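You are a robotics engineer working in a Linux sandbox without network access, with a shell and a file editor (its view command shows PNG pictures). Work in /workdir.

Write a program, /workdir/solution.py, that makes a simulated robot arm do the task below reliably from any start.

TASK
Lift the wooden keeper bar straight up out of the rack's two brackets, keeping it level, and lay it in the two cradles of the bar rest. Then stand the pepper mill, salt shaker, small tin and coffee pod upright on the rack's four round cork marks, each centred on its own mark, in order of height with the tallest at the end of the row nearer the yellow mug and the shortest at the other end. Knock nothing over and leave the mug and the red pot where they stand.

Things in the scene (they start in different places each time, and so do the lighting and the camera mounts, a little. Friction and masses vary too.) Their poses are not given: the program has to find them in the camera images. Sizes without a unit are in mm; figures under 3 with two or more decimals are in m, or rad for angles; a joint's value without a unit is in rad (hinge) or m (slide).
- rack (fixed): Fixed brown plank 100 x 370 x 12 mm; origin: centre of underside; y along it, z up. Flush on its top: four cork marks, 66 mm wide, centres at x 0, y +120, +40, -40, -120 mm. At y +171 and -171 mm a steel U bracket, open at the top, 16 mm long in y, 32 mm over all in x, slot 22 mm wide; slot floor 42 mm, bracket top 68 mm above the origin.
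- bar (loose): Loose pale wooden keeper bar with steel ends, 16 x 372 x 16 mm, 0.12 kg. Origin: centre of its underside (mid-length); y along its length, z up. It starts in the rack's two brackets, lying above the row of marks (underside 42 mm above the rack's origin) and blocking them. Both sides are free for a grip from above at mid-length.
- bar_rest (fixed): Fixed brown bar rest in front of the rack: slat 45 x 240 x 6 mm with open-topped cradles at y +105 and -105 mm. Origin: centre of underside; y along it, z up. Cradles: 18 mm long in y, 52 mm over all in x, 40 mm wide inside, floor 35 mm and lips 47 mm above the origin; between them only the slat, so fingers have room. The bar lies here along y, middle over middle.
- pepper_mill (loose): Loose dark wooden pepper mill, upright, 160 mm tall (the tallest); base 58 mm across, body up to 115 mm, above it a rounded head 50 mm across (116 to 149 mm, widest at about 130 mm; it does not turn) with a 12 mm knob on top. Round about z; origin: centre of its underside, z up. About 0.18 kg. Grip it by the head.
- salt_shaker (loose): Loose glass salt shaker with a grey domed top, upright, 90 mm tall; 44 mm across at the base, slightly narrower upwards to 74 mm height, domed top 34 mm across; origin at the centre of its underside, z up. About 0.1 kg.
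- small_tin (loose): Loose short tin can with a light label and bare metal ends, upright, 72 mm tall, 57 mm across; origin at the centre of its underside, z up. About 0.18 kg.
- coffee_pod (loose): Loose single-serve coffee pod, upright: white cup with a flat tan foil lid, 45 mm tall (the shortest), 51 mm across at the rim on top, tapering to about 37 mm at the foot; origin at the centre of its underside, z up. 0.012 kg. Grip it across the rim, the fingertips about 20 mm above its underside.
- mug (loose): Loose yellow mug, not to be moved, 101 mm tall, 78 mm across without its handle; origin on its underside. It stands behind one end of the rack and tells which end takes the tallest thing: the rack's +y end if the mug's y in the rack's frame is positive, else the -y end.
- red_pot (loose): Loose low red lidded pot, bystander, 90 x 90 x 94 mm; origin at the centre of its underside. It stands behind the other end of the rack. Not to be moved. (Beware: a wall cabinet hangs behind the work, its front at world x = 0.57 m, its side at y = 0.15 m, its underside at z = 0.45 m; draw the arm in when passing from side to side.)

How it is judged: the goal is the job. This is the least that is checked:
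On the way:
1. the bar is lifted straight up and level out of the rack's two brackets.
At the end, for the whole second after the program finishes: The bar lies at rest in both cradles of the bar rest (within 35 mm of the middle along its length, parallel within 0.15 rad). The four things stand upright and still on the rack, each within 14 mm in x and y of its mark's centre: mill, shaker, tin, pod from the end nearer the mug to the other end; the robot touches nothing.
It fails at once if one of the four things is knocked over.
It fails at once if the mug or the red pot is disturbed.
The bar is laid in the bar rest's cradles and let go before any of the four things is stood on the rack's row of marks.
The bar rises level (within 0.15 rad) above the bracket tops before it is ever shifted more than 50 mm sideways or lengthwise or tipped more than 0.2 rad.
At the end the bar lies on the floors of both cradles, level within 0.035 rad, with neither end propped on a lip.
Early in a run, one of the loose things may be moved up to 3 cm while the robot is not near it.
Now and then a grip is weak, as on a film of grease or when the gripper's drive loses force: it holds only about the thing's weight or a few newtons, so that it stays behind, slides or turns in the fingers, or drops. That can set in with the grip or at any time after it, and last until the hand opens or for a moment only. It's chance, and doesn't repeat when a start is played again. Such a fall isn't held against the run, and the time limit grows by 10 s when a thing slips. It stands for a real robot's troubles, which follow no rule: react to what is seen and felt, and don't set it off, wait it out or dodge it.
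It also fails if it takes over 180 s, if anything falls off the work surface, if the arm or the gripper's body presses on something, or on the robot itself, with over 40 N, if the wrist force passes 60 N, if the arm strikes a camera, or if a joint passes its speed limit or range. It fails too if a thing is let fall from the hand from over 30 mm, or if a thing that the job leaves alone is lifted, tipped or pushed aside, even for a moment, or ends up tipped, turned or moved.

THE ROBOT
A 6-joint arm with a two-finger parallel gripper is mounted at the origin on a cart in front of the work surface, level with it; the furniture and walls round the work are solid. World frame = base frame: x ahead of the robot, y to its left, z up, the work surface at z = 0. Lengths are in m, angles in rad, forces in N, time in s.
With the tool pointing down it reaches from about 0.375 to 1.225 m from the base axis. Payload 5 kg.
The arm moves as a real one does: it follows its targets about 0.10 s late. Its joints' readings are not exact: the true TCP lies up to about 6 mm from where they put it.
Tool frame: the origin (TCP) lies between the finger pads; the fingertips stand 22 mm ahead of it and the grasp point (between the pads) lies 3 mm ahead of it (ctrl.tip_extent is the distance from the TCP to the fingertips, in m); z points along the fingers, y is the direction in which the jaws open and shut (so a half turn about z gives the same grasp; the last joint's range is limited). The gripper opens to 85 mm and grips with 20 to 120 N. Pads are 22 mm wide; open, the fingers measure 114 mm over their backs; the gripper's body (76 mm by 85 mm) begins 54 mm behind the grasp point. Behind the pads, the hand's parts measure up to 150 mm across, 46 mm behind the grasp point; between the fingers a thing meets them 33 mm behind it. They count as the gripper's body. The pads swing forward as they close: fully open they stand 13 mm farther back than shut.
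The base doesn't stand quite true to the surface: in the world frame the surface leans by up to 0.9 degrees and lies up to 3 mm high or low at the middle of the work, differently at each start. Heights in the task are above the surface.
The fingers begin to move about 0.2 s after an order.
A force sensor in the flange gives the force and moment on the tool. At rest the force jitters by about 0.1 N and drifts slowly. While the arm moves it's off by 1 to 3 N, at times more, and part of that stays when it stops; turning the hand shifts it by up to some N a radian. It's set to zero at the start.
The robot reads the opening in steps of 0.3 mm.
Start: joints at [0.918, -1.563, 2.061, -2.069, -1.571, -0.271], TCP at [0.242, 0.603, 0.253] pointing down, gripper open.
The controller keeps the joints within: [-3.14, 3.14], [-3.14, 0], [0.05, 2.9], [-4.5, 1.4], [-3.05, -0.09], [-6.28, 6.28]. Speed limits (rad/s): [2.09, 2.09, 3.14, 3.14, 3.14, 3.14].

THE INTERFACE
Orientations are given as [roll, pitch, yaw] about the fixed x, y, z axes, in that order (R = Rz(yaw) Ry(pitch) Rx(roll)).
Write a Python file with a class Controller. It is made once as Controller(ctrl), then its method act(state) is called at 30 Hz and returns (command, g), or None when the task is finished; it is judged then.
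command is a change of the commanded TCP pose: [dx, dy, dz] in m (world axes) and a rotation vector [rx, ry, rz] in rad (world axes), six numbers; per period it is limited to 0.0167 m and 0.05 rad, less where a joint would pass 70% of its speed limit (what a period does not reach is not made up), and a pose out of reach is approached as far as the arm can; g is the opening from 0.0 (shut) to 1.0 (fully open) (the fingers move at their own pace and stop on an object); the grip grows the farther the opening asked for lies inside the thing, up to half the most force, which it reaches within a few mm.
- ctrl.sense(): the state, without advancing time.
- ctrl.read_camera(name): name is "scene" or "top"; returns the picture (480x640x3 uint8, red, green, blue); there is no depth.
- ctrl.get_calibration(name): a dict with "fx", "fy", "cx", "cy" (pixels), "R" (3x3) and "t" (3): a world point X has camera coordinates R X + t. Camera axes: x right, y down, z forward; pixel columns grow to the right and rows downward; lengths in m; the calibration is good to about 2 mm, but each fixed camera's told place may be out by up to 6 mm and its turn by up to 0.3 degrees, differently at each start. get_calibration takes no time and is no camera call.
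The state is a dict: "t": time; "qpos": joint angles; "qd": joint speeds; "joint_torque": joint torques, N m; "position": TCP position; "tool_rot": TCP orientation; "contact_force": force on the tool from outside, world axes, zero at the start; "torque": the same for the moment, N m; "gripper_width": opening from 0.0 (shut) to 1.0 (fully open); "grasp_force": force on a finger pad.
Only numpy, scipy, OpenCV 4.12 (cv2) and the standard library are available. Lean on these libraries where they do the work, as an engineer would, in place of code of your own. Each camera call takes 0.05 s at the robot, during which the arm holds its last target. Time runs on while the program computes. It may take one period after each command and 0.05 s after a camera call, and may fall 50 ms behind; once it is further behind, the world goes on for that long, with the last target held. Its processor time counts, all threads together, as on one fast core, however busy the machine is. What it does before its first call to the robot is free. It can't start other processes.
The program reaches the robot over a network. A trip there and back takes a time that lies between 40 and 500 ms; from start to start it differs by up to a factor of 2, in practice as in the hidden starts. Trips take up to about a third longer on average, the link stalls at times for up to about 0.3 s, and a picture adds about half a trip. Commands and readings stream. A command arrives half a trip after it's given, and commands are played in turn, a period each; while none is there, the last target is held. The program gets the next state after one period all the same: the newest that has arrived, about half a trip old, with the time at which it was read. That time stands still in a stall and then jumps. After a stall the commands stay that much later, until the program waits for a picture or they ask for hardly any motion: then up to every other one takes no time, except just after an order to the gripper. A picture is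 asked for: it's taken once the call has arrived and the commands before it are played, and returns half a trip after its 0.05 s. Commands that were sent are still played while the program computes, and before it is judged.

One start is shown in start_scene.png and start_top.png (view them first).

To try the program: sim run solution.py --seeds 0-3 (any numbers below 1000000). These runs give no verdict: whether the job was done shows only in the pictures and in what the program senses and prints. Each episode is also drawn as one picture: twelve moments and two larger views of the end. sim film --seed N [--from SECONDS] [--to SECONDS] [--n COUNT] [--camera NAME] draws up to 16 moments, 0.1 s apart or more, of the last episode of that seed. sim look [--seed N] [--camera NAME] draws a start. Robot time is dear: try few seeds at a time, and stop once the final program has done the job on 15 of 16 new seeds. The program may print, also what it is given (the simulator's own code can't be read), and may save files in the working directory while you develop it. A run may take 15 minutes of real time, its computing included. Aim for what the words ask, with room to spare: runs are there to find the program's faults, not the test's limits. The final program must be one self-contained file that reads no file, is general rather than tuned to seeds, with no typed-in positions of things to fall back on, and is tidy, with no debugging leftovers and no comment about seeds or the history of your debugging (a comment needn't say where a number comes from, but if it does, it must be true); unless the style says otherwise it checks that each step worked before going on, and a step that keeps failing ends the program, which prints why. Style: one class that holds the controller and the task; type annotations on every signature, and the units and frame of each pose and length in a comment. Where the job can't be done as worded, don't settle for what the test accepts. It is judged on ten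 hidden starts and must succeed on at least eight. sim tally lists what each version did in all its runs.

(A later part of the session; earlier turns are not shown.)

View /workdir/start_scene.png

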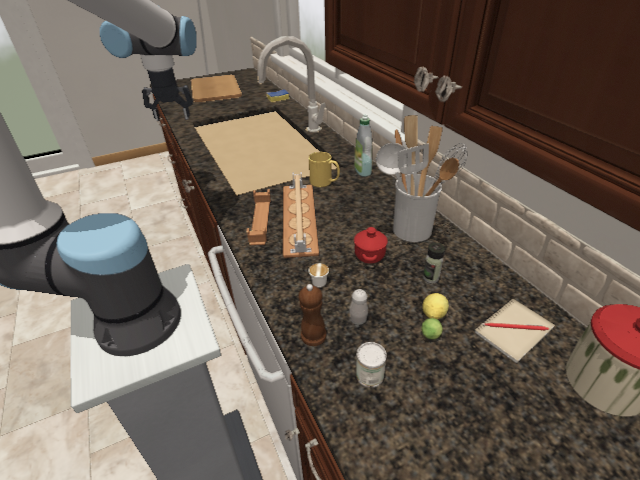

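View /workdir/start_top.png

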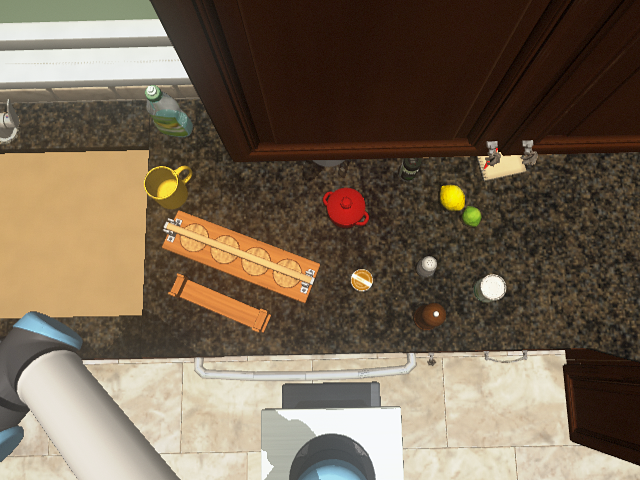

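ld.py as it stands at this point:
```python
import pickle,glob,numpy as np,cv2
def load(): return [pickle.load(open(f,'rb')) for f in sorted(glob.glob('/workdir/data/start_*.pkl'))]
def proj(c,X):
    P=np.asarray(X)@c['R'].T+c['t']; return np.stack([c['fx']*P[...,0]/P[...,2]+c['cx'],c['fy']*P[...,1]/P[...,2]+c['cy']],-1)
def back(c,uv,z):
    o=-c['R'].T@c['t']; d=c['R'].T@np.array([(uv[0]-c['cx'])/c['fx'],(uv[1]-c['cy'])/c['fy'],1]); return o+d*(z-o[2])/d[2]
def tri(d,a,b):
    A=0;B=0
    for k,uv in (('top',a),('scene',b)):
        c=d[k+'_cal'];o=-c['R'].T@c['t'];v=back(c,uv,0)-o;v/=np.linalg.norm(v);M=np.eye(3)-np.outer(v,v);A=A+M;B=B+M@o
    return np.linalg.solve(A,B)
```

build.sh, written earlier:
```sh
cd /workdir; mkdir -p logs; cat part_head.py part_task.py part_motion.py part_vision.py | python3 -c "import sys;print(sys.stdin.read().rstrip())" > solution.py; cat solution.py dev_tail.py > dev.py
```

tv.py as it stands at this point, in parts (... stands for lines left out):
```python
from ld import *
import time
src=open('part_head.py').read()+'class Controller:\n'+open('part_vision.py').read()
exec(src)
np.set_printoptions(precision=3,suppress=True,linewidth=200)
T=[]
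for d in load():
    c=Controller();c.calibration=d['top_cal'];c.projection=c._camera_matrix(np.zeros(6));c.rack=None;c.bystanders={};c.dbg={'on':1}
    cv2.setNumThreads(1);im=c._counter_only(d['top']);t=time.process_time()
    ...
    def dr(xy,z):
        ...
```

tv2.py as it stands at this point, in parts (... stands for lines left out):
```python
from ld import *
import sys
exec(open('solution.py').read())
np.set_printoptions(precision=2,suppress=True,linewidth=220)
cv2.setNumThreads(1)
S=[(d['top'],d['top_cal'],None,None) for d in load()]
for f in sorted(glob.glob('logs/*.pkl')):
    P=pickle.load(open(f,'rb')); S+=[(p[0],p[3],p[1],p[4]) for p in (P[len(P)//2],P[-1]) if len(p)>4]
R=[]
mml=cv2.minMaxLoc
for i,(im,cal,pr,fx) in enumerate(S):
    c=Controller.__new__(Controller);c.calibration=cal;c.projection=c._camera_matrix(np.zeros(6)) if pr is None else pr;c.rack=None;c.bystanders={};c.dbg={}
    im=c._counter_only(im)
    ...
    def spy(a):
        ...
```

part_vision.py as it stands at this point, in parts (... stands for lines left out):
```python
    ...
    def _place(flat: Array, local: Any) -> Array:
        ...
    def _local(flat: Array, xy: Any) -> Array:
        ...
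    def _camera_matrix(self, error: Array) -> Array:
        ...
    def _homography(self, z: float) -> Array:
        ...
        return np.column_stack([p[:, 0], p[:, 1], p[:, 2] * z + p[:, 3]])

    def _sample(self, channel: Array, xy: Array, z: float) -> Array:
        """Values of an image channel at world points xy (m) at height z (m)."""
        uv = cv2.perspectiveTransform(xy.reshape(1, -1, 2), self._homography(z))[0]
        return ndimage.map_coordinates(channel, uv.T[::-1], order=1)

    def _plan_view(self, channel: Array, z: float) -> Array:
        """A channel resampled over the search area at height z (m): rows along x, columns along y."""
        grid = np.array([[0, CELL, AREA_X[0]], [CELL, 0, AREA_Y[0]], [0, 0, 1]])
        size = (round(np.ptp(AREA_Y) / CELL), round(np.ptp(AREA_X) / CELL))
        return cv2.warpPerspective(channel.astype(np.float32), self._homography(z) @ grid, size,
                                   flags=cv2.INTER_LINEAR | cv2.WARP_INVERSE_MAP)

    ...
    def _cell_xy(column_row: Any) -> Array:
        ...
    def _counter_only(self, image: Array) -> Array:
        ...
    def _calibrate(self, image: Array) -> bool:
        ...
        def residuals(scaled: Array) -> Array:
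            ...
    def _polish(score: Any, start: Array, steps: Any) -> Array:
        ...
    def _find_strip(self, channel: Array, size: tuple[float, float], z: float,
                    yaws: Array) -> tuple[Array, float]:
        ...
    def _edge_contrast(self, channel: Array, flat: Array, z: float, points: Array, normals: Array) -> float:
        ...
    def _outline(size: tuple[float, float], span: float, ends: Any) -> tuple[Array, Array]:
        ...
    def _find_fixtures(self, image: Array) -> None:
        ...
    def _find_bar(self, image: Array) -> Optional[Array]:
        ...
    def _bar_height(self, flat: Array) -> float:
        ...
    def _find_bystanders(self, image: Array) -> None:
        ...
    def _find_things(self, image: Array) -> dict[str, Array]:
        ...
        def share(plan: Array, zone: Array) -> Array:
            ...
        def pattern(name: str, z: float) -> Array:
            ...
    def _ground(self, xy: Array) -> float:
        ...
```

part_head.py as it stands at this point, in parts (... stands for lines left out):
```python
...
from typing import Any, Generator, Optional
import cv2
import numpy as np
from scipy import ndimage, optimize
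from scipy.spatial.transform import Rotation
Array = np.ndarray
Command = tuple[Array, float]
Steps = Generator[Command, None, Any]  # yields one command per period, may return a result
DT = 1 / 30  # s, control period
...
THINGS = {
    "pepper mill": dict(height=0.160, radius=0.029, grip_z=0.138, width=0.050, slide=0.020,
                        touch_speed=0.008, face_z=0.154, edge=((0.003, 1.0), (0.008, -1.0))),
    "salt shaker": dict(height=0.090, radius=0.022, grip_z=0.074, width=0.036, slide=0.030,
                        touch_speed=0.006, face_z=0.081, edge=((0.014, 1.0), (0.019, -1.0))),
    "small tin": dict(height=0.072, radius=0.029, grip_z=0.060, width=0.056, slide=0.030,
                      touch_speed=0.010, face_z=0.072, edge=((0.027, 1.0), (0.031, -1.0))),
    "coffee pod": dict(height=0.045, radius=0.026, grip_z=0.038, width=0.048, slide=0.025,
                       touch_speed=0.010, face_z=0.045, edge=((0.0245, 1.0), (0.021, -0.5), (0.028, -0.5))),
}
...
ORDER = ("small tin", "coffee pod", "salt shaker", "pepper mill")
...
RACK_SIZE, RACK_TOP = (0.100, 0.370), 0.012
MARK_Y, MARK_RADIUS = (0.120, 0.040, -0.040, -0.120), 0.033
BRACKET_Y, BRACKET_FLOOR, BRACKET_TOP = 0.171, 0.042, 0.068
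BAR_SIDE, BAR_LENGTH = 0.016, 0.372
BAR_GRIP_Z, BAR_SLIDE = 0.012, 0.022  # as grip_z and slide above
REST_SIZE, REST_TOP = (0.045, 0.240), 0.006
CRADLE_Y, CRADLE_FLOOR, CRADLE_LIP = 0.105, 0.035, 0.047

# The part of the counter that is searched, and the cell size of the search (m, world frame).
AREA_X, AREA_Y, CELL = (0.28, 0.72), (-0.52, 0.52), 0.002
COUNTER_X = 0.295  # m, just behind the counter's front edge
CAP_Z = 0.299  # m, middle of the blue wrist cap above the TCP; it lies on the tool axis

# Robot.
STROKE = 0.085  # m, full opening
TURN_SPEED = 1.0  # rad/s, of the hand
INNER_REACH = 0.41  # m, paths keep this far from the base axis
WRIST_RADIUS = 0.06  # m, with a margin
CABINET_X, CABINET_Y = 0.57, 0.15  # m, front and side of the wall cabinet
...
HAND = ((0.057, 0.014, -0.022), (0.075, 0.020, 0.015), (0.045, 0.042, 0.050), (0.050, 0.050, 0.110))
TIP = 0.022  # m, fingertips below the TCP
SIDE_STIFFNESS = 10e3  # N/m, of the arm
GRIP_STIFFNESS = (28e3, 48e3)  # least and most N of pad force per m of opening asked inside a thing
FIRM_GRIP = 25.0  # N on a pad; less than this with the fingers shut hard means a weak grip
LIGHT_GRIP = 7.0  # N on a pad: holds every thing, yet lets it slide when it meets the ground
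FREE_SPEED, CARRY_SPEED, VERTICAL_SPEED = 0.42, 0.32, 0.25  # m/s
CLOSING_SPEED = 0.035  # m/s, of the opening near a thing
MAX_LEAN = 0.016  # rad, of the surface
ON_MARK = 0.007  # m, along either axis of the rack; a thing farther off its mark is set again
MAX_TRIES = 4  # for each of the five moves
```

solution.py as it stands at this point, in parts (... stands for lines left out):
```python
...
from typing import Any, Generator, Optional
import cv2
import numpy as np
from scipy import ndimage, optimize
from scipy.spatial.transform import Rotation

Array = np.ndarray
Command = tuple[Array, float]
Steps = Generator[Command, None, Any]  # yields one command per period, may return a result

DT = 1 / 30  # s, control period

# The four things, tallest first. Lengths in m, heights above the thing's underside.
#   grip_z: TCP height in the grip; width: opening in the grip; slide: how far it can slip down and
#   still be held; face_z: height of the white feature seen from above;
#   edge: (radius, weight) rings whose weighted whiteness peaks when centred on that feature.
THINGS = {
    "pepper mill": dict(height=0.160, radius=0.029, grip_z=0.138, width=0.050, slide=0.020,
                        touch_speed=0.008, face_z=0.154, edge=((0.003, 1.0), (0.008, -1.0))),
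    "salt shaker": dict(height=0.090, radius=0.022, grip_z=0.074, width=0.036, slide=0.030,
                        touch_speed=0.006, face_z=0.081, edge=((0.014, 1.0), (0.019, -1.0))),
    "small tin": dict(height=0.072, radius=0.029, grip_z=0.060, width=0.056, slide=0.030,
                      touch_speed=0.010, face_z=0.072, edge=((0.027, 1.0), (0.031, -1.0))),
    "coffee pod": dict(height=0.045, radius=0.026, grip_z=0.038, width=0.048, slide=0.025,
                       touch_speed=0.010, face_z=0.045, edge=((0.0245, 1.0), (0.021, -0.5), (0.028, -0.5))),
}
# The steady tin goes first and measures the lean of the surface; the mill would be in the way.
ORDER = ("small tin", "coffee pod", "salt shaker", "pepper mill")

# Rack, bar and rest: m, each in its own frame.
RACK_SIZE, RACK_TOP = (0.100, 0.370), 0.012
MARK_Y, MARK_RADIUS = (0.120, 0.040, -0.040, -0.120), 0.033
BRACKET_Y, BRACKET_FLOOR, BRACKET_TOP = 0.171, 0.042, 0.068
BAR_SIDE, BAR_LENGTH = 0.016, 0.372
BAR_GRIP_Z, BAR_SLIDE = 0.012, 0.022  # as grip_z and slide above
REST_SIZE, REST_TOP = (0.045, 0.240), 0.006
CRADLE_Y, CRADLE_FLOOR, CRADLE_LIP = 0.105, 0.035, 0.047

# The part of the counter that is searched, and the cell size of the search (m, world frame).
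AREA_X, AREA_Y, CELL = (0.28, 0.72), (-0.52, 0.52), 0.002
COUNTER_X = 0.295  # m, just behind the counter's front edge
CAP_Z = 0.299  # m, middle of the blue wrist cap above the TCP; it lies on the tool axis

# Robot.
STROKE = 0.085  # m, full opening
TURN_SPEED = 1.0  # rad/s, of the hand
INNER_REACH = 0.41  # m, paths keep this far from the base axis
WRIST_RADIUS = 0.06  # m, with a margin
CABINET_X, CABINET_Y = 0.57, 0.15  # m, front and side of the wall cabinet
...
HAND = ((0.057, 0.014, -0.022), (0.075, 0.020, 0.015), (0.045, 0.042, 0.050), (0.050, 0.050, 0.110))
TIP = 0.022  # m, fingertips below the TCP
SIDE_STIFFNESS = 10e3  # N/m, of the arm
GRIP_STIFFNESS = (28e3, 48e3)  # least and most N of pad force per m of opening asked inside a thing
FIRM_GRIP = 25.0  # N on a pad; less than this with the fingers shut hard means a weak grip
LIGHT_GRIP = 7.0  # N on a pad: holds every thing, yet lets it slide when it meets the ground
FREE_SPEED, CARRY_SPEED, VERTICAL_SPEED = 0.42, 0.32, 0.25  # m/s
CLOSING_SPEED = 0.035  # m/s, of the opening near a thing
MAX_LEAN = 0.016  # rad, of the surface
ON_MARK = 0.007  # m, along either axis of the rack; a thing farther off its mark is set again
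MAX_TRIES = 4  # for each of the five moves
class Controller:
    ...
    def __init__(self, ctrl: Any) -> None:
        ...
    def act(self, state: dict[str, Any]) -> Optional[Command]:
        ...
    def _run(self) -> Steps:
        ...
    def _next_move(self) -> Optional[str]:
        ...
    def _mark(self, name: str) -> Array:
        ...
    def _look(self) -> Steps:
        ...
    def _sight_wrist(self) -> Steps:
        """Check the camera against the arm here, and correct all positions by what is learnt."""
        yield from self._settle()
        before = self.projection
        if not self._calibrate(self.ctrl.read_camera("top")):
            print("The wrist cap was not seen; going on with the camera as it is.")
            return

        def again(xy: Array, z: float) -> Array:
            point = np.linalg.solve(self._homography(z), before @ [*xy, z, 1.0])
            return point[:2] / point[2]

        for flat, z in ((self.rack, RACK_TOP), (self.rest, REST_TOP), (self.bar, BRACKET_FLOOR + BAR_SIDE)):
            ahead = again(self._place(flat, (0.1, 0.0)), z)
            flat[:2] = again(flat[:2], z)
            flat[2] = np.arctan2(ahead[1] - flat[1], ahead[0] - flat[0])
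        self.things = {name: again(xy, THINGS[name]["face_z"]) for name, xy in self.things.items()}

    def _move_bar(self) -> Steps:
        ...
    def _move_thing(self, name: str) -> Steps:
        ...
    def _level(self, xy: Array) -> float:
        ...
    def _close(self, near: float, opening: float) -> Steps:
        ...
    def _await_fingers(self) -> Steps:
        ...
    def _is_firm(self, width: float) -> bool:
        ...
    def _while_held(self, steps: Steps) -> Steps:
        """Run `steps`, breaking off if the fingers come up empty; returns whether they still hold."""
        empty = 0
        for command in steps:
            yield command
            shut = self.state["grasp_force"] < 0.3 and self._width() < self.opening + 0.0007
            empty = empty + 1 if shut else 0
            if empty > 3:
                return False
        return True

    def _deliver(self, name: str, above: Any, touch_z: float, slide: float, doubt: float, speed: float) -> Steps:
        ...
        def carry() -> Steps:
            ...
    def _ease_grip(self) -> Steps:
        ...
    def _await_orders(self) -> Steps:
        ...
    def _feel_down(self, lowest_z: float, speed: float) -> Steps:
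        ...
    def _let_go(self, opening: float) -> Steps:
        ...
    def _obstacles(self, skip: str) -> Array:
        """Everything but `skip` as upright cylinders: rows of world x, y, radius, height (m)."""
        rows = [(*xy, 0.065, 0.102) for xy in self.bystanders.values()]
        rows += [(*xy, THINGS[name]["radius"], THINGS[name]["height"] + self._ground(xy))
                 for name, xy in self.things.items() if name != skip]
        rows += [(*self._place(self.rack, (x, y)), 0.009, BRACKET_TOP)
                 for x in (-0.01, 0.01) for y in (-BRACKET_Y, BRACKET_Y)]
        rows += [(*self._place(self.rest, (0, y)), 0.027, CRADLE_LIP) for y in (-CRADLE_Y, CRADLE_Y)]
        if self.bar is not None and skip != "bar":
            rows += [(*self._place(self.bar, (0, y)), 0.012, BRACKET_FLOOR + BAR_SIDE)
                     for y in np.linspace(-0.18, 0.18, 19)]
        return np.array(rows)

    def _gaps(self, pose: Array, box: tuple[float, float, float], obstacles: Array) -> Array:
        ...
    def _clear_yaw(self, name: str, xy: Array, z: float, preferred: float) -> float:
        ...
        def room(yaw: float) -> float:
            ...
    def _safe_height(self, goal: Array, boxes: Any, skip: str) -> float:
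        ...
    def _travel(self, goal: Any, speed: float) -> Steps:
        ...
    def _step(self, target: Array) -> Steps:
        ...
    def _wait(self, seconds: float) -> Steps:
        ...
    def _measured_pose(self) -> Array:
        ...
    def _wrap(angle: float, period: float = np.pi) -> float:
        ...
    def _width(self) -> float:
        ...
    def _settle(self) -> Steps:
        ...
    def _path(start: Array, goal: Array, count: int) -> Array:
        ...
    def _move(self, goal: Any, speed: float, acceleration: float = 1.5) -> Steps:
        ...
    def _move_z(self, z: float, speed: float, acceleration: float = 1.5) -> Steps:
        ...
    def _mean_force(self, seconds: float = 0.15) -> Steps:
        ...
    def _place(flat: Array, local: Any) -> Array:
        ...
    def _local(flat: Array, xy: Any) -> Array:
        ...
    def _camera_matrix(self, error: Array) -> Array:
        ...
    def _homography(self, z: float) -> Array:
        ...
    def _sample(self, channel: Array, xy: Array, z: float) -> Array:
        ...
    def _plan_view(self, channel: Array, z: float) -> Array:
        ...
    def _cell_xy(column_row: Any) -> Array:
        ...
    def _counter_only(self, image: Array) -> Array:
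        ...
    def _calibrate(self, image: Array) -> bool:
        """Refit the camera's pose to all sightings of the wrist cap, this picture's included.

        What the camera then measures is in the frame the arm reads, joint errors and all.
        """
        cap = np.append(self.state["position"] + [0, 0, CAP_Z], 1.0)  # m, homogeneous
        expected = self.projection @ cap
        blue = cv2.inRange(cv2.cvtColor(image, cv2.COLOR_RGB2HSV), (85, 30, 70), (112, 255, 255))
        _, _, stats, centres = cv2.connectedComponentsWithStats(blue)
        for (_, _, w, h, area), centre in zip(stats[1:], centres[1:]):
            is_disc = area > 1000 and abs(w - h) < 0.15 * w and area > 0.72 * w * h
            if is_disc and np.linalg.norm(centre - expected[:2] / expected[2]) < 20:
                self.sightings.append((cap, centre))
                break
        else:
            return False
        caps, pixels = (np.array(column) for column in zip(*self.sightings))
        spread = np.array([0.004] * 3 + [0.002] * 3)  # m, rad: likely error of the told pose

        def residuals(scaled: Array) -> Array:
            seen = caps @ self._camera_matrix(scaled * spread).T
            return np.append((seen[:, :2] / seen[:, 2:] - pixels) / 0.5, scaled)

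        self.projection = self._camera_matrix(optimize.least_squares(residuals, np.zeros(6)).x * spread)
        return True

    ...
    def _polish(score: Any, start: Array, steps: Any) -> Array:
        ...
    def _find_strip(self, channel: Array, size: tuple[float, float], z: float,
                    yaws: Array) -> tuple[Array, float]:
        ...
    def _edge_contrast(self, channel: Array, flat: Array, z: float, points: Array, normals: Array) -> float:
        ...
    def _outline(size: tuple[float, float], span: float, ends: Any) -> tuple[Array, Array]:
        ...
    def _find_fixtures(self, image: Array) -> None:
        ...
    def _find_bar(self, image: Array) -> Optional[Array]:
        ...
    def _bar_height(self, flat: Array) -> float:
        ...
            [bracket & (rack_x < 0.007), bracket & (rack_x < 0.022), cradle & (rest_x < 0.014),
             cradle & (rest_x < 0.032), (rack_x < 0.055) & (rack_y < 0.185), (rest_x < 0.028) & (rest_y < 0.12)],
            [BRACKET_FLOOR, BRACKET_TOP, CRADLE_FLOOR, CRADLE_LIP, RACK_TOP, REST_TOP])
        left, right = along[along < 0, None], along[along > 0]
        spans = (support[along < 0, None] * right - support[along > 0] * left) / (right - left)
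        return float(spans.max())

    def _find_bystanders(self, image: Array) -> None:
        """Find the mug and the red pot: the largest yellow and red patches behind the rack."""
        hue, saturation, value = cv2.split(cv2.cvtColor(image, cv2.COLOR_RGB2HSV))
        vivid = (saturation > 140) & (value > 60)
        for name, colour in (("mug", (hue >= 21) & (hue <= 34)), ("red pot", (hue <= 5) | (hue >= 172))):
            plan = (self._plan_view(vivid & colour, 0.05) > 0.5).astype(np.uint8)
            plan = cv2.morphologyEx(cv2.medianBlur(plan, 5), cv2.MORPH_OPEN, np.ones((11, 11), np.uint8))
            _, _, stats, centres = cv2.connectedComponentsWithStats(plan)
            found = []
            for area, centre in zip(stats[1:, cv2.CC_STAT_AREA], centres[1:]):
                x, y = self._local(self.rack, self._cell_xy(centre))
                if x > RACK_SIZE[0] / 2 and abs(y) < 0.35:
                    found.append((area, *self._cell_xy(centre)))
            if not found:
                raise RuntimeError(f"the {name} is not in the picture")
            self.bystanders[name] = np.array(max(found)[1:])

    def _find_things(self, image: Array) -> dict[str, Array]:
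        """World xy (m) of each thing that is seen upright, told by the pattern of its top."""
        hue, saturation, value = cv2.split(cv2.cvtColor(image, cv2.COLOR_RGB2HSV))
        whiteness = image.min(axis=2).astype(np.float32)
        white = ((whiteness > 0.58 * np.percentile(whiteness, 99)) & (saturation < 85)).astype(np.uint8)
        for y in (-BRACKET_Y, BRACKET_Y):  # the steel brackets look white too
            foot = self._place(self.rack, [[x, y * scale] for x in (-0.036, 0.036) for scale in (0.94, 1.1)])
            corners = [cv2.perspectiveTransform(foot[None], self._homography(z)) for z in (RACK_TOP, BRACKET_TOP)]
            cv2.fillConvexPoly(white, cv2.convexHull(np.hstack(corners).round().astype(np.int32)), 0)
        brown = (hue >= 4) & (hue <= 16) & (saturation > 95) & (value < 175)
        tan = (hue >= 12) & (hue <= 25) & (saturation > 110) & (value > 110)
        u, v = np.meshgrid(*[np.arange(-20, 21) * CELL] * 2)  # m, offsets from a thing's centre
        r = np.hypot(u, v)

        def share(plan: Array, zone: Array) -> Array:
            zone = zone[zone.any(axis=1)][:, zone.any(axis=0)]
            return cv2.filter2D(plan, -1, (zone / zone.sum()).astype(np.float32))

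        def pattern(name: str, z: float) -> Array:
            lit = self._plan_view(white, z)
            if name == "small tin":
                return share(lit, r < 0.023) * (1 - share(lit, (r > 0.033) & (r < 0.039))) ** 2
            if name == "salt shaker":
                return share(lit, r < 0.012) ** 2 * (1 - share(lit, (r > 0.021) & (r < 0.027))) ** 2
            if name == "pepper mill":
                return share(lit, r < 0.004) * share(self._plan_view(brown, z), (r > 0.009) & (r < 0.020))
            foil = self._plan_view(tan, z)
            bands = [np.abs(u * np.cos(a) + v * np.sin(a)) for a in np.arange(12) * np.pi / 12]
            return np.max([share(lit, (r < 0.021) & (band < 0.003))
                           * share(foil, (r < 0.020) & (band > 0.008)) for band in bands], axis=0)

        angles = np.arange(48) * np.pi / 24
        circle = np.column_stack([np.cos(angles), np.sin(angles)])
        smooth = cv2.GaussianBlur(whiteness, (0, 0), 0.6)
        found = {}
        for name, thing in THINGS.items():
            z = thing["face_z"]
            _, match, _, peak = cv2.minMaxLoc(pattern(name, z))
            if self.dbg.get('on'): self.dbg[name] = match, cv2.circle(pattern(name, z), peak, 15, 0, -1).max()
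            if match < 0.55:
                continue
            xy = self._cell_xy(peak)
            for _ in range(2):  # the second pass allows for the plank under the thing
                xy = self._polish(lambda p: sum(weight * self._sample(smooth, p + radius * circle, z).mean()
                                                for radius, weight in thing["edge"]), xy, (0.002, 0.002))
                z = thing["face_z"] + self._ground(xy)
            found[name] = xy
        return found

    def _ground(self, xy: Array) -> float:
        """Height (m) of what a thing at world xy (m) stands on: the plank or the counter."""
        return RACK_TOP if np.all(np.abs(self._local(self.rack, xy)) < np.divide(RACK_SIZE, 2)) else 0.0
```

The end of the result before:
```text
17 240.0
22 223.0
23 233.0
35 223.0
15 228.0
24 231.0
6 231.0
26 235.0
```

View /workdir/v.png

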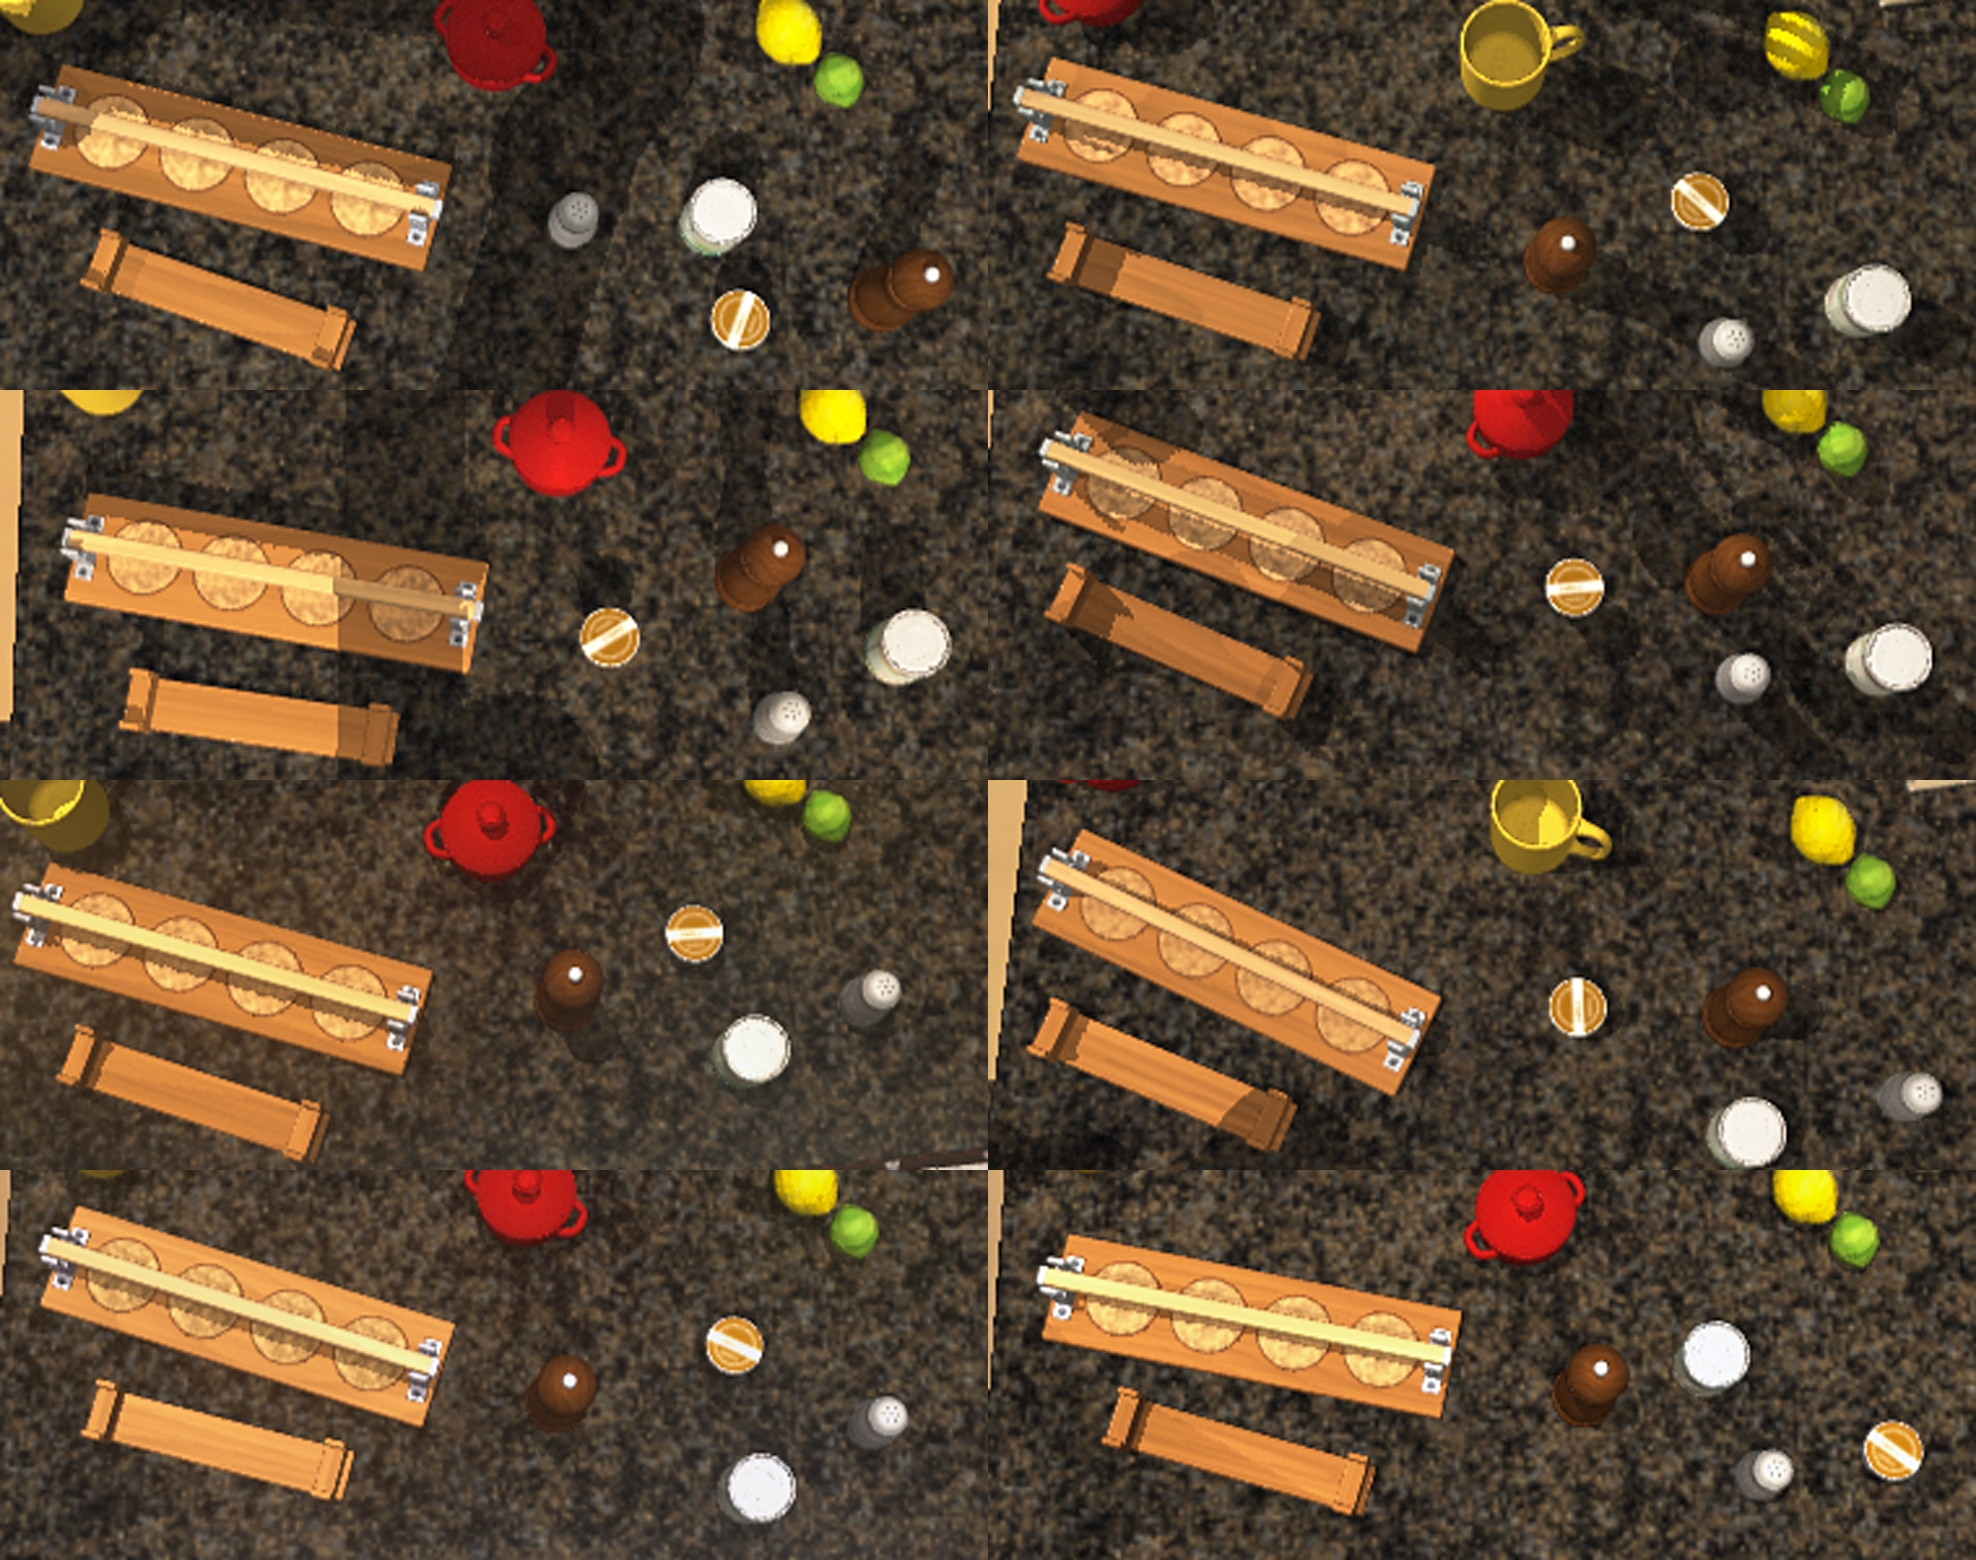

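```bash
cd /workdir; python3 - <<'E'
s=open('part_head.py').read()
a=s.index('# The four things');b=s.index('# The steady tin')
s=s[:a]+'''# The four things, tallest first. Lengths in m, heights above the thing's underside.
#   grip_z: TCP height in the grip; width: the opening read in the grip;
#   slide: how far it can slip down and still be held;
#   white: (height, radius) of the circles that bound its white or grey part, the topmost last.
THINGS = {
    "pepper mill": dict(height=0.160, radius=0.029, grip_z=0.138, width=0.047, slide=0.020,
                        white=((0.154, 0.006),)),
    "salt shaker": dict(height=0.090, radius=0.022, grip_z=0.072, width=0.035, slide=0.030,
                        white=((0.002, 0.0215), (0.060, 0.019), (0.078, 0.0165), (0.085, 0.012))),
    "small tin": dict(height=0.072, radius=0.029, grip_z=0.060, width=0.056, slide=0.030,
                      white=((0.072, 0.0285),)),
    "coffee pod": dict(height=0.045, radius=0.026, grip_z=0.038, width=0.047, slide=0.025,
                       white=((0.045, 0.026),)),
}
'''+s[b:]
s=s.replace("COUNTER_X =","CLUTTER_X = 0.64  # m; beyond this stands other kitchenware, out of the arm's reach under the cabinet\nCOUNTER_X =")
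open('part_head.py','w').write(s)

s=open('part_vision.py').read()
a=s.index('    def _find_bystanders');b=s.index('    def _ground')
s=s[:a]+'''    def _find_bystanders(self, image: Array) -> None:
        """Find the mug and the red pot: the largest yellow and red patches behind the rack."""
        red, green, blue = cv2.split(image.astype(np.float32))
        for name, colour in (("mug", (green - blue > 0.42 * red) & (red > 0.9 * green)), ("red pot", red > 2.2 * green)):
            plan = (self._plan_view(colour & (red > 45), 0.05) > 0.5).astype(np.uint8)
            plan = cv2.morphologyEx(cv2.medianBlur(plan, 5), cv2.MORPH_OPEN, np.ones((13, 13), np.uint8))
            _, _, stats, centres = cv2.connectedComponentsWithStats(plan)
            found = []
            for area, centre in zip(stats[1:, cv2.CC_STAT_AREA], centres[1:]):
                x, y = self._local(self.rack, self._cell_xy(centre))
                if x > RACK_SIZE[0] / 2 and abs(y) < 0.35:
                    found.append((area, *self._cell_xy(centre)))
            if not found:
                raise RuntimeError(f"the {name} is not in the picture")
            self.bystanders[name] = np.array(max(found)[1:])

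    def _blank(self, mask: Array, footprint: Array, heights: tuple[float, float]) -> None:
        """Clear the pixels of `mask` that show an upright prism: footprint in world xy (m), heights (m)."""
        corners = np.hstack([cv2.perspectiveTransform(footprint[None], self._homography(z)) for z in heights])
        cv2.fillConvexPoly(mask, cv2.convexHull(corners.round().astype(np.int32)), 0)

    def _find_things(self, image: Array) -> dict[str, Array]:
        """World xy (m) of each thing that is seen upright, told by the pattern of its top."""
        hue, saturation, value = cv2.split(cv2.cvtColor(image, cv2.COLOR_RGB2HSV))
        neutral = np.maximum(2.0 * image.min(axis=2) - value, 0).astype(np.float32)  # high on white and grey
        white = (neutral > 0.4 * np.percentile(neutral, 99)).astype(np.uint8)  # low enough for shadows
        brown = (hue >= 3) & (hue <= 17) & (saturation > 90) & (value < 185)
        tan = (hue >= 11) & (hue <= 26) & (saturation > 100) & (value > 70)
        for end in (-BRACKET_Y, BRACKET_Y):  # the steel brackets look white too
            footprint = [[x, end * scale] for x in (-0.036, 0.036) for scale in (0.94, 1.1)]
            self._blank(white, self._place(self.rack, footprint), (RACK_TOP, BRACKET_TOP))
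        u, v = np.meshgrid(*[np.arange(-22, 23) * CELL] * 2)  # m, offsets from a thing's centre
        r = np.hypot(u, v)

        def share(plan: Array, zone: Array) -> Array:
            zone = zone[zone.any(axis=1)][:, zone.any(axis=0)]
            return cv2.filter2D(plan, -1, (zone / zone.sum()).astype(np.float32))

        def pattern(name: str, z: float) -> Array:
            lit = self._plan_view(white, z)
            if name == "small tin":
                return share(lit, r < 0.025) ** 3 * (1 - share(lit, (r > 0.034) & (r < 0.044)))
            if name == "salt shaker":
                return share(lit, r < 0.013) ** 3 * (1 - share(lit, (r > 0.026) & (r < 0.036)))
            if name == "pepper mill":
                return share(lit, r < 0.004) * share(self._plan_view(brown, z), (r > 0.009) & (r < 0.020))
            foil = self._plan_view(tan, z)
            bands = [np.abs(u * np.cos(a) + v * np.sin(a)) for a in np.arange(12) * np.pi / 12]
            return np.max([share(lit, (r < 0.021) & (band < 0.0035))
                           * share(foil, (r < 0.020) & (band > 0.008)) for band in bands], axis=0)

        shade = 50 * np.log(cv2.GaussianBlur(neutral, (0, 0), 0.6) + 40)
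        found = {}
        for name in ORDER:
            thing = THINGS[name]
            matches = pattern(name, thing["white"][-1][0])[:round((CLUTTER_X - AREA_X[0]) / CELL)]
            _, match, _, peak = cv2.minMaxLoc(matches)
            if match > 0.58:
                found[name] = self._centre(shade, self._cell_xy(peak), thing["white"])
                footprint = found[name] + (thing["radius"] + 0.003) * CIRCLE
                self._blank(white, footprint, (RACK_TOP, thing["height"] + RACK_TOP))
        return found

    def _centre(self, shade: Array, xy: Array, circles: Any) -> Array:
        """World xy (m), near `xy`, at which the silhouette of a stack of circles fits the picture best."""
        heights, radii = np.array(circles).T
        eye = -np.linalg.solve(self.projection[:, :3], self.projection[:, 3])  # m, the camera's position
        for steps in (0.005, 0.002):  # the second pass allows for the plank under the thing
            z = heights + self._ground(xy)
            scale = (eye[2] - z[-1]) / (eye[2] - z)  # carries each circle into the plane of the topmost
            rims = (np.outer(scale - 1, xy - eye[:2])[:, None] + (scale * radii)[:, None, None] * CIRCLE)
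            outline = rims[np.argmax((rims * CIRCLE).sum(axis=2), axis=0), np.arange(len(CIRCLE))]

            def fit(centre: Array) -> float:
                return self._edge_contrast(shade, np.append(centre, 0.0), z[-1], outline, CIRCLE)

            starts = [xy + steps * np.array([i, j]) for i in range(-2, 3) for j in range(-2, 3)]
            xy = self._polish(fit, max(starts, key=fit), (0.002, 0.002))
        return xy

'''+s[b:]
a=s.index('        blue = cv2.inRange');b=s.index('        else:\n            return False')
s=s[:a]+'''        red, _, blue = cv2.split(image.astype(np.int16))
        contours, _ = cv2.findContours((blue - red > 22).astype(np.uint8), cv2.RETR_EXTERNAL, cv2.CHAIN_APPROX_SIMPLE)
        for hull in map(cv2.convexHull, contours):
            moments, radius = cv2.moments(hull), cv2.minEnclosingCircle(hull)[1]
            if moments["m00"] < max(1000, 0.8 * np.pi * radius ** 2):
                continue
            centre = np.array([moments["m10"], moments["m01"]]) / moments["m00"]
            if np.linalg.norm(centre - expected[:2] / expected[2]) < 20:
                self.sightings.append((cap, centre))
                break
'''+s[b:]
open('part_vision.py','w').write(s)
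s=open('part_head.py').read()
s=s.replace("DT = 1 / 30  # s, control period\n","DT = 1 / 30  # s, control period\nCIRCLE = np.array([[np.cos(a), np.sin(a)] for a in np.arange(48) * np.pi / 24])  # unit vectors\n")
open('part_head.py','w').write(s)
s=open('part_task.py').read()
s=s.replace('THINGS[name]["face_z"]','THINGS[name]["height"]')
open('part_task.py','w').write(s)
E
cp solution.py old.py; sh build.sh
cat > tv2.py <<'E'
from ld import *
import sys,old
exec(open('solution.py').read())
np.set_printoptions(precision=2,suppress=True,linewidth=220)
cv2.setNumThreads(1)
S=[(d['top'],d['top_cal'],None,None) for d in load()]
for f in sorted(glob.glob('logs/*.pkl')):
    P=pickle.load(open(f,'rb')); S+=[(p[0],p[3],p[1],p[4]) for p in (P[-1],) if len(p)>4 and p[4]]
R=[];T=[];DD=[];B=[]
mml=cv2.minMaxLoc
for i,(im,cal,pr,fx) in enumerate(S):
    c=Controller.__new__(Controller);c.calibration=cal;c.projection=c._camera_matrix(np.zeros(6)) if pr is None else pr;c.rack=None;c.bystanders={};c.dbg={}
    im=c._counter_only(im)
    if len(sys.argv)>1: im=im.copy();im[150:,130:]=im[150:,130:]*float(sys.argv[1])
    if fx is None: c._find_fixtures(im);c._find_bystanders(im);B.append(np.r_[[np.abs(c._local(c.rack,v)) for v in c.bystanders.values()]].ravel())
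    else: c.rack,c.rest=fx
    b=c._find_bar(im)
    if b is None or np.abs(c._local(c.rack if fx is None else c.rest,b[:2])).max()>.006: print('BAR',i,b)
    rec=[]
    def spy(a):
        r=mml(a);q=mml(cv2.circle(a.copy(),r[3],20,0,-1));rec.append((r[1],q[1]));return r
    cv2.minMaxLoc=spy;th=c._find_things(im);cv2.minMaxLoc=mml
    R.append(rec)
    o=old.Controller.__new__(old.Controller);o.__dict__=c.__dict__;to=o._find_things(S[i][0]*(im>0))
    dd=np.array([th.get(n,np.nan)-to.get(n,np.full(2,np.nan)) for n in ORDER])*1e3;DD.append(dd)
    if not np.abs(dd).max()<2.5: print(i,dd.ravel())
    if fx: print(i,np.array([c._local(c.rack,th[n]) for n in ORDER if c._ground(th[n])]).ravel()*1e3)
    p=th['salt shaker'];z=c._ground(p)
    pj=lambda xy,z:cv2.perspectiveTransform(xy[None],c._homography(z))[0]
    u=pj(p[None],.05)[0].astype(int)-20
    v=cv2.resize(im[u[1]:u[1]+40,u[0]:u[0]+40,::-1],None,fx=5,fy=5,interpolation=cv2.INTER_CUBIC)
    for h,r in THINGS['salt shaker']['white'][::2]:
        for q in pj(p+r*CIRCLE[::3],z+h): cv2.circle(v,tuple(np.int32((q-u+.5)*5)),1,(0,0,255),-1)
    T.append(v)
R=np.array(R);print(R[:,:,0].min(0),R[:,:,1].max(0));print(np.nanmean(DD,0),np.nanstd(DD,0));print(np.min(B,0),np.max(B,0))
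cv2.imwrite('v.png',np.vstack([np.hstack(T[-45:][i*9:i*9+9]) for i in range(5)]))
E
python3 tv2.py 0.58 & sleep 3; python3 tv2.py > o2.txt; wait; echo; cat o2.txt
```

View /workdir/v.png

```text
BAR 0 [ 0.71 -0.52 -0.01]
0 [ 0.12 -0.04   nan   nan   nan   nan -0.04  0.16]

0 [ 0.07 -0.01 -0.69 10.65  0.39 -1.21 -0.08  0.11]
2 [  0.04  -0.23   8.31 -14.04   1.48  -1.61   0.2    0.19]
4 [-0.22 -0.18 -8.65 -7.34  1.02 -1.69 -0.31 -0.02]
7 [-0.05  0.06 13.38 -0.99  1.9  -1.51 -0.24  0.6 ]
8 [ -0.31  -0.03  -6.71 -19.69   0.99  -0.49  -0.04   0.04]
10 [ 0.33 -0.09 10.41 -7.44  2.04  0.79 -0.15  0.3 ]
11 [-0.23 -0.42  0.41  0.19 -0.43 -2.85 -0.35  0.19]
12 [ 0.34 -0.13 -7.56  4.63  1.33 -1.48  0.14  0.24]
13 [ -0.27  -0.1   -0.91 -12.15   1.39  -1.04  -0.28   0.11]
16 [-0.02  0.19 11.79  3.61  1.9   0.47 -0.27 -0.02]
17 [ 0.51 -0.17  0.05  0.01   nan   nan  0.24  0.24]
18 [  0.21  -0.21  15.42 -12.25   0.68  -1.46  -0.02  -0.09]
19 [ -0.32  -0.12   2.13 -10.58   0.98  -1.62  -0.19  -0.01]
20 [ -0.04  -0.14 -15.15  12.02   2.98  -1.1    0.05  -0.03]
21 [  0.17  -0.06  -6.45 -10.62   0.44  -2.26  -0.23  -0.09]
22 [-0.27 -0.42 -0.06  0.16  1.37 -2.87 -0.19 -0.44]
24 [ 0.04 -0.5  -9.36  0.48  1.74 -2.58 -0.02 -0.06]
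25 [ 0.22  0.02 -8.04  4.89  1.23 -1.94  0.08  0.25]
28 [ -0.2    0.14  -8.71 -16.35   0.66  -2.38   0.05  -0.02]
29 [ 1.24  0.24 13.05 15.38  1.94 -1.64  0.12  0.52]
32 [ 0.5  -0.21 20.56 -3.26  0.72 -2.28  0.05  0.18]
34 [  0.19  -0.02 -14.55 -11.01   2.5   -2.14  -0.19   0.09]
35 [ -0.07  -0.49 -18.58  -4.91   0.19  -3.16  -0.21  -0.19]
36 [  0.01  -0.14  -4.78 -12.45   0.05  -1.96  -0.3   -0.06]
37 [-0.13 -0.26 -9.81  0.72  1.49 -1.71  0.01  0.41]
39 [  0.55   0.26 -13.84  10.96   0.92  -1.59  -0.14   0.  ]
40 [  0.66   0.26 -11.01  -3.69   1.66  -1.69   0.27   0.29]
42 [ 0.23  0.09 -6.73  9.15  0.31 -2.77 -0.32  0.23]
44 [ -1.32 -43.49]
45 [  -1.73  -44.66   -2.28 -122.79]
46 [  -0.36  -41.95   -1.16 -123.16]
47 [ -0.11  40.4   -1.01 116.33]
48 [ -0.68  35.49  -1.56 116.32]
49 [  -0.96  -41.4    -0.91 -122.67    0.94   38.06]
50 [ -0.07  37.63  -0.49 116.08   0.51 -42.28]
51 [-0.02 -0.12 -3.49 -2.28  2.2   1.5   0.11 -0.12]
51 [   1.65   39.89   -2.07  116.91    1.11  -42.5    -0.66 -120.65]
52 [   0.75  -39.52   -0.47 -120.42    1.75   39.77]
[0.86 0.59 0.88 0.95] [0.33 0.65 0.08 0.39]
[[ 0.03 -0.13]
 [-1.26 -1.41]
 [ 1.26 -1.32]
 [-0.07  0.1 ]] [[0.31 0.2 ]
 [7.49 6.83]
 [0.73 1.12]
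 [0.16 0.18]]
[0.09 0.14 0.1  0.15] [0.23 0.25 0.21 0.26]
Traceback (most recent call last):
  File "/workdir/tv2.py", line 28, in <module>
    p=th['salt shaker'];z=c._ground(p)
      ~~^^^^^^^^^^^^^^^
KeyError: 'salt shaker'
```

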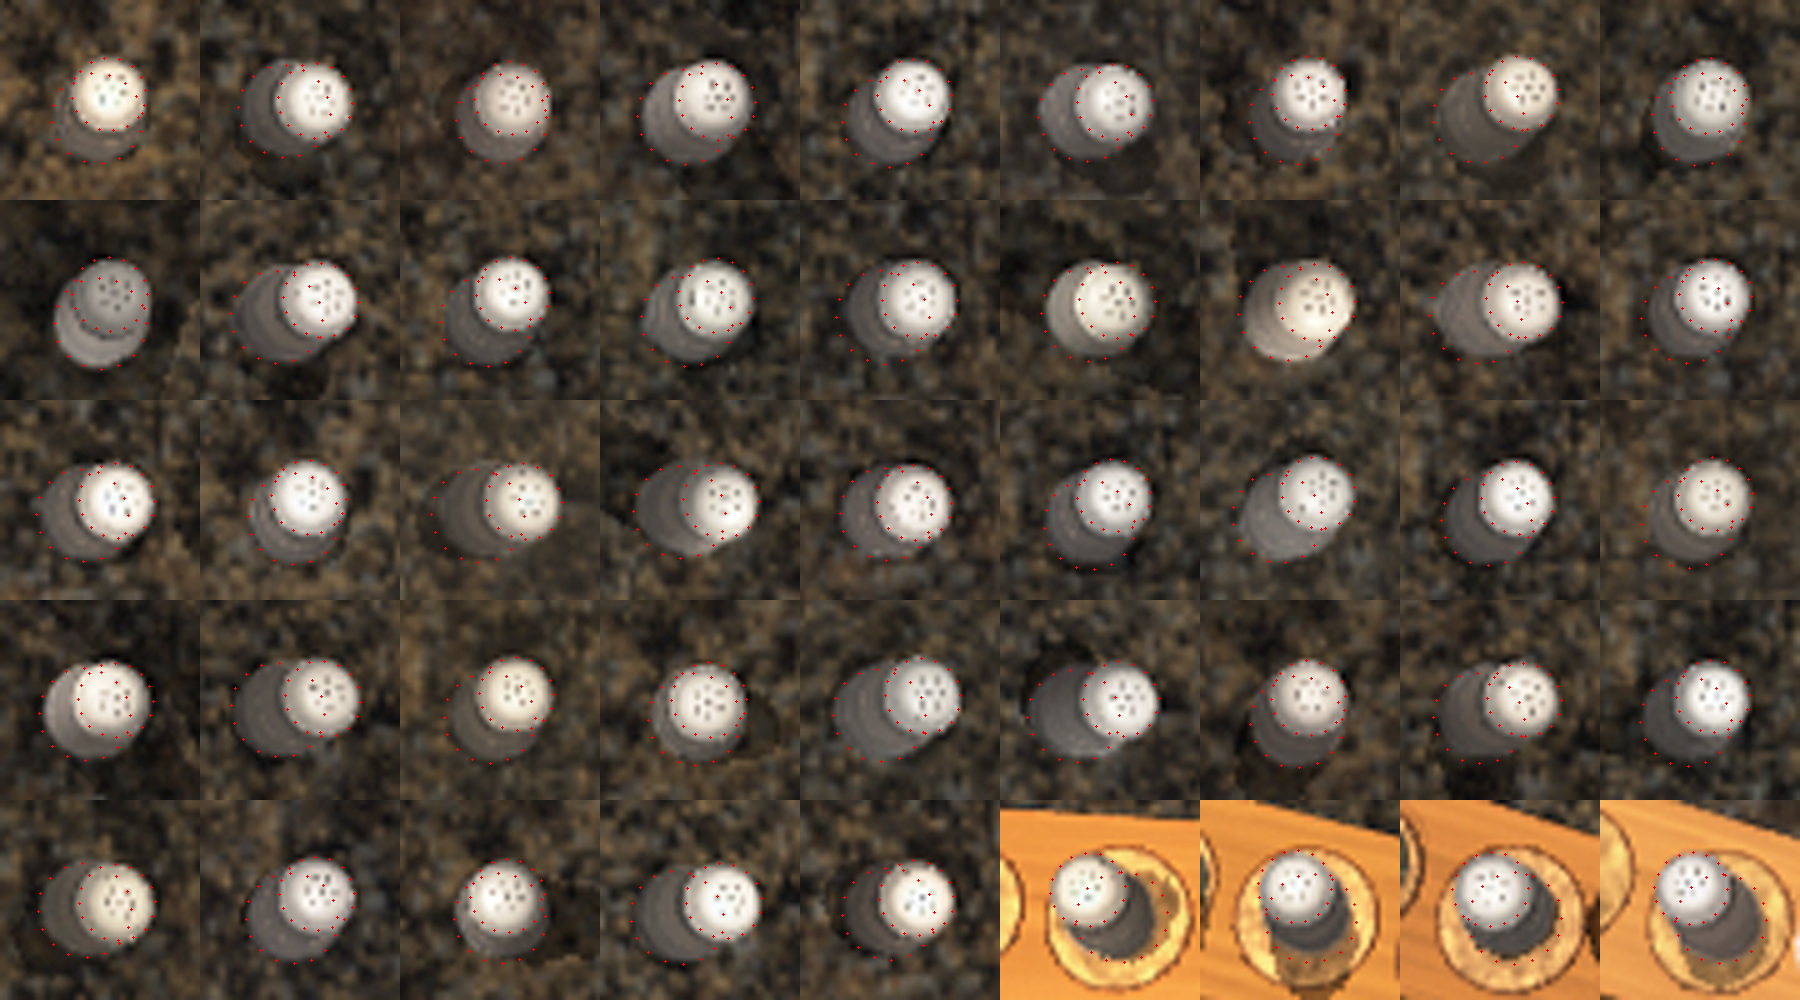

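```bash
cd /workdir; python3 - <<'E'
s=open('part_vision.py').read()
a=s.index('        neutral = np.maximum');b=s.index('        u, v = np.meshgrid')
s=s[:a]+'''        least = image.min(axis=2).astype(np.float32)
        bright = (least > 0.37 * np.percentile(least, 99)).astype(np.uint8)  # low enough for shadows
        brown = (hue >= 3) & (hue <= 17) & (saturation > 90) & (value < 185)
        tan = (hue >= 11) & (hue <= 26) & (saturation > 135) & (value > 70)
        for end in (-BRACKET_Y, BRACKET_Y):  # the steel brackets and the bar can look white too
            footprint = [[x, end * scale] for x in (-0.036, 0.036) for scale in (0.94, 1.1)]
            self._blank(bright, self._place(self.rack, footprint), (RACK_TOP, BRACKET_TOP))
        if self.bar is not None:
            footprint = [[x, y] for x in (-0.009, 0.009) for y in (-0.19, 0.19)]
            self._blank(bright, self._place(self.bar, footprint), (self._bar_height(self.bar) + BAR_SIDE,))
'''+s[b:]
s=s.replace("heights: tuple[float, float]","heights: tuple[float, ...]")
s=s.replace('lit = self._plan_view(white, z)','lit = self._plan_view(bright & (saturation < (110 if name == "coffee pod" else 70)), z)')
s=s.replace("band < 0.0035","band < 0.003")
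s=s.replace("        shade = 50 * np.log(cv2.GaussianBlur(neutral, (0, 0), 0.6) + 40)\n","        neutral = 50 * np.log(np.maximum(2 * least - value, 0) + 40)  # high on white and grey, lit or not\n")
s=s.replace("[:round((CLUTTER_X - AREA_X[0]) / CELL)]","")
s=s.replace('''                found[name] = self._centre(shade,''','''                shade = least if name == "coffee pod" else neutral  # its thin rim takes the foil's tint
                found[name] = self._centre(cv2.GaussianBlur(shade, (0, 0), 0.6),''')
s=s.replace("self._blank(white,","self._blank(bright,")
s=s.replace('def _plan_view(self, channel: Array, z: float) ->','def _plan_view(self, channel: Array, z: float, far_x: float = AREA_X[1]) ->').replace("round(np.ptp(AREA_X) / CELL)","round((far_x - AREA_X[0]) / CELL)")
s=s.replace('"""A channel resampled over the search area at height z (m): rows along x, columns along y."""','"""A channel resampled at height z (m) over the search area up to far_x (m): rows along x."""')
s=s.replace("(red > 45), 0.05)","(red > 45), 0.05, BACK_X)")
open('part_vision.py','w').write(s)
s=open('part_head.py').read()
s=s.replace("(0.28, 0.72)","(0.28, 0.64)")
s=s.replace("CLUTTER_X = 0.64  # m; beyond this stands other kitchenware, out of the arm's reach under the cabinet","BACK_X = 0.76  # m, how far back the mug and the pot are looked for")
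open('part_head.py','w').write(s)
E
sh build.sh; sed -i 's/    rec=\[\]/    rec=[];c.bar=b/; s/o.__dict__=c.__dict__;/o.__dict__=c.__dict__;old.AREA_X=(.28,.64);/' tv2.py
python3 tv2.py 0.58 > o1.txt 2>&1 & python3 tv2.py > o2.txt; wait; cat o1.txt; echo; cat o2.txt
```

```text
BAR 4 None
BAR 5 None
BAR 6 [ 0.46  0.19 -0.37]
BAR 7 [ 0.58  0.46 -0.32]
BAR 8 [ 0.52  0.23 -0.04]
BAR 9 [ 0.57  0.5  -0.15]
11 [-0.25 -0.06 -0.02  0.06 -0.57 -2.78 -0.46  0.22]
BAR 12 [0.38 0.36 0.04]
12 [ 0.12 -0.   -7.64  4.74  0.91 -0.97  0.02  0.35]
BAR 13 [ 0.47  0.26 -0.23]
BAR 14 [ 0.52  0.26 -0.22]
BAR 17 None
17 [ 0.35  0.   -0.08  0.1    nan   nan  0.21  0.32]
Traceback (most recent call last):
  File "/workdir/tv2.py", line 28, in <module>
    p=th['salt shaker'];z=c._ground(p)
      ~~^^^^^^^^^^^^^^^
KeyError: 'salt shaker'

11 [-0.27 -0.02 -0.02  0.06 -0.53 -2.78 -0.55  0.21]
12 [ 0.04  0.   -7.6   4.73  1.09 -1.1   0.04  0.32]
17 [ 0.36 -0.01 -0.08  0.1    nan   nan  0.17  0.33]
20 [-0.31 -0.12 -0.05  0.13  2.92 -1.07 -0.12 -0.06]
22 [-0.24 -0.22 -0.22  0.21  1.12 -2.7  -0.26 -0.46]
24 [-0.1  -0.35 -9.33  0.8   1.36 -2.07 -0.09 -0.08]
35 [-0.18 -0.35 -0.18  0.23  0.12 -3.12 -0.36 -0.15]
36 [-0.09 -0.07  3.52 -8.6   0.01 -1.67 -0.39  0.17]
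37 [-0.2  -0.1  -9.75  0.73  1.39 -1.51 -0.06  0.44]
42 [-0.05  0.16 -0.22  0.35  0.28 -2.53 -0.35  0.27]
44 [ -1.59 -43.76]
45 [  -1.98  -44.81   -1.88 -122.07]
46 [-0.56 -0.54 -4.3  -7.78  1.82 -2.53  0.04  0.07]
46 [  -0.45  -41.99   -2.14 -131.84]
47 [-0.38 -0.42 -8.45 -1.33  1.28 -2.02 -0.13  0.  ]
47 [ -0.3   40.29  -7.93 113.03]
48 [-0.55 -0.37 -7.41  1.3   1.17 -0.73 -0.08  0.48]
48 [ -0.74  35.21  -8.66 116.32]
49 [-0.62 -0.3  -5.33 -7.21  1.2   0.76 -0.08  0.28]
49 [  -1.1   -41.51   -4.6  -130.06    0.42   37.74]
50 [-0.36 -0.45 -0.48 -8.21  0.74  1.16 -0.31  0.16]
50 [ -0.26  37.55   0.82 108.42  -0.14 -42.84]
51 [-0.39 -0.17 -7.32 -2.01  1.66  0.89 -0.04 -0.14]
51 [   1.32   39.73   -5.79  115.91    0.79  -43.25   -0.8  -120.72]
52 [   0.43  -39.91   -0.46 -120.24    1.76   39.3 ]
[0.84 0.73 0.95 0.96] [0.48 0.38 0.02 0.25]
[[-0.14 -0.02]
 [-1.19 -0.4 ]
 [ 1.09 -1.19]
 [-0.14  0.2 ]] [[0.25 0.24]
 [2.77 2.29]
 [0.67 0.98]
 [0.18 0.2 ]]
[0.09 0.14 0.1  0.15] [0.23 0.25 0.21 0.26]
```

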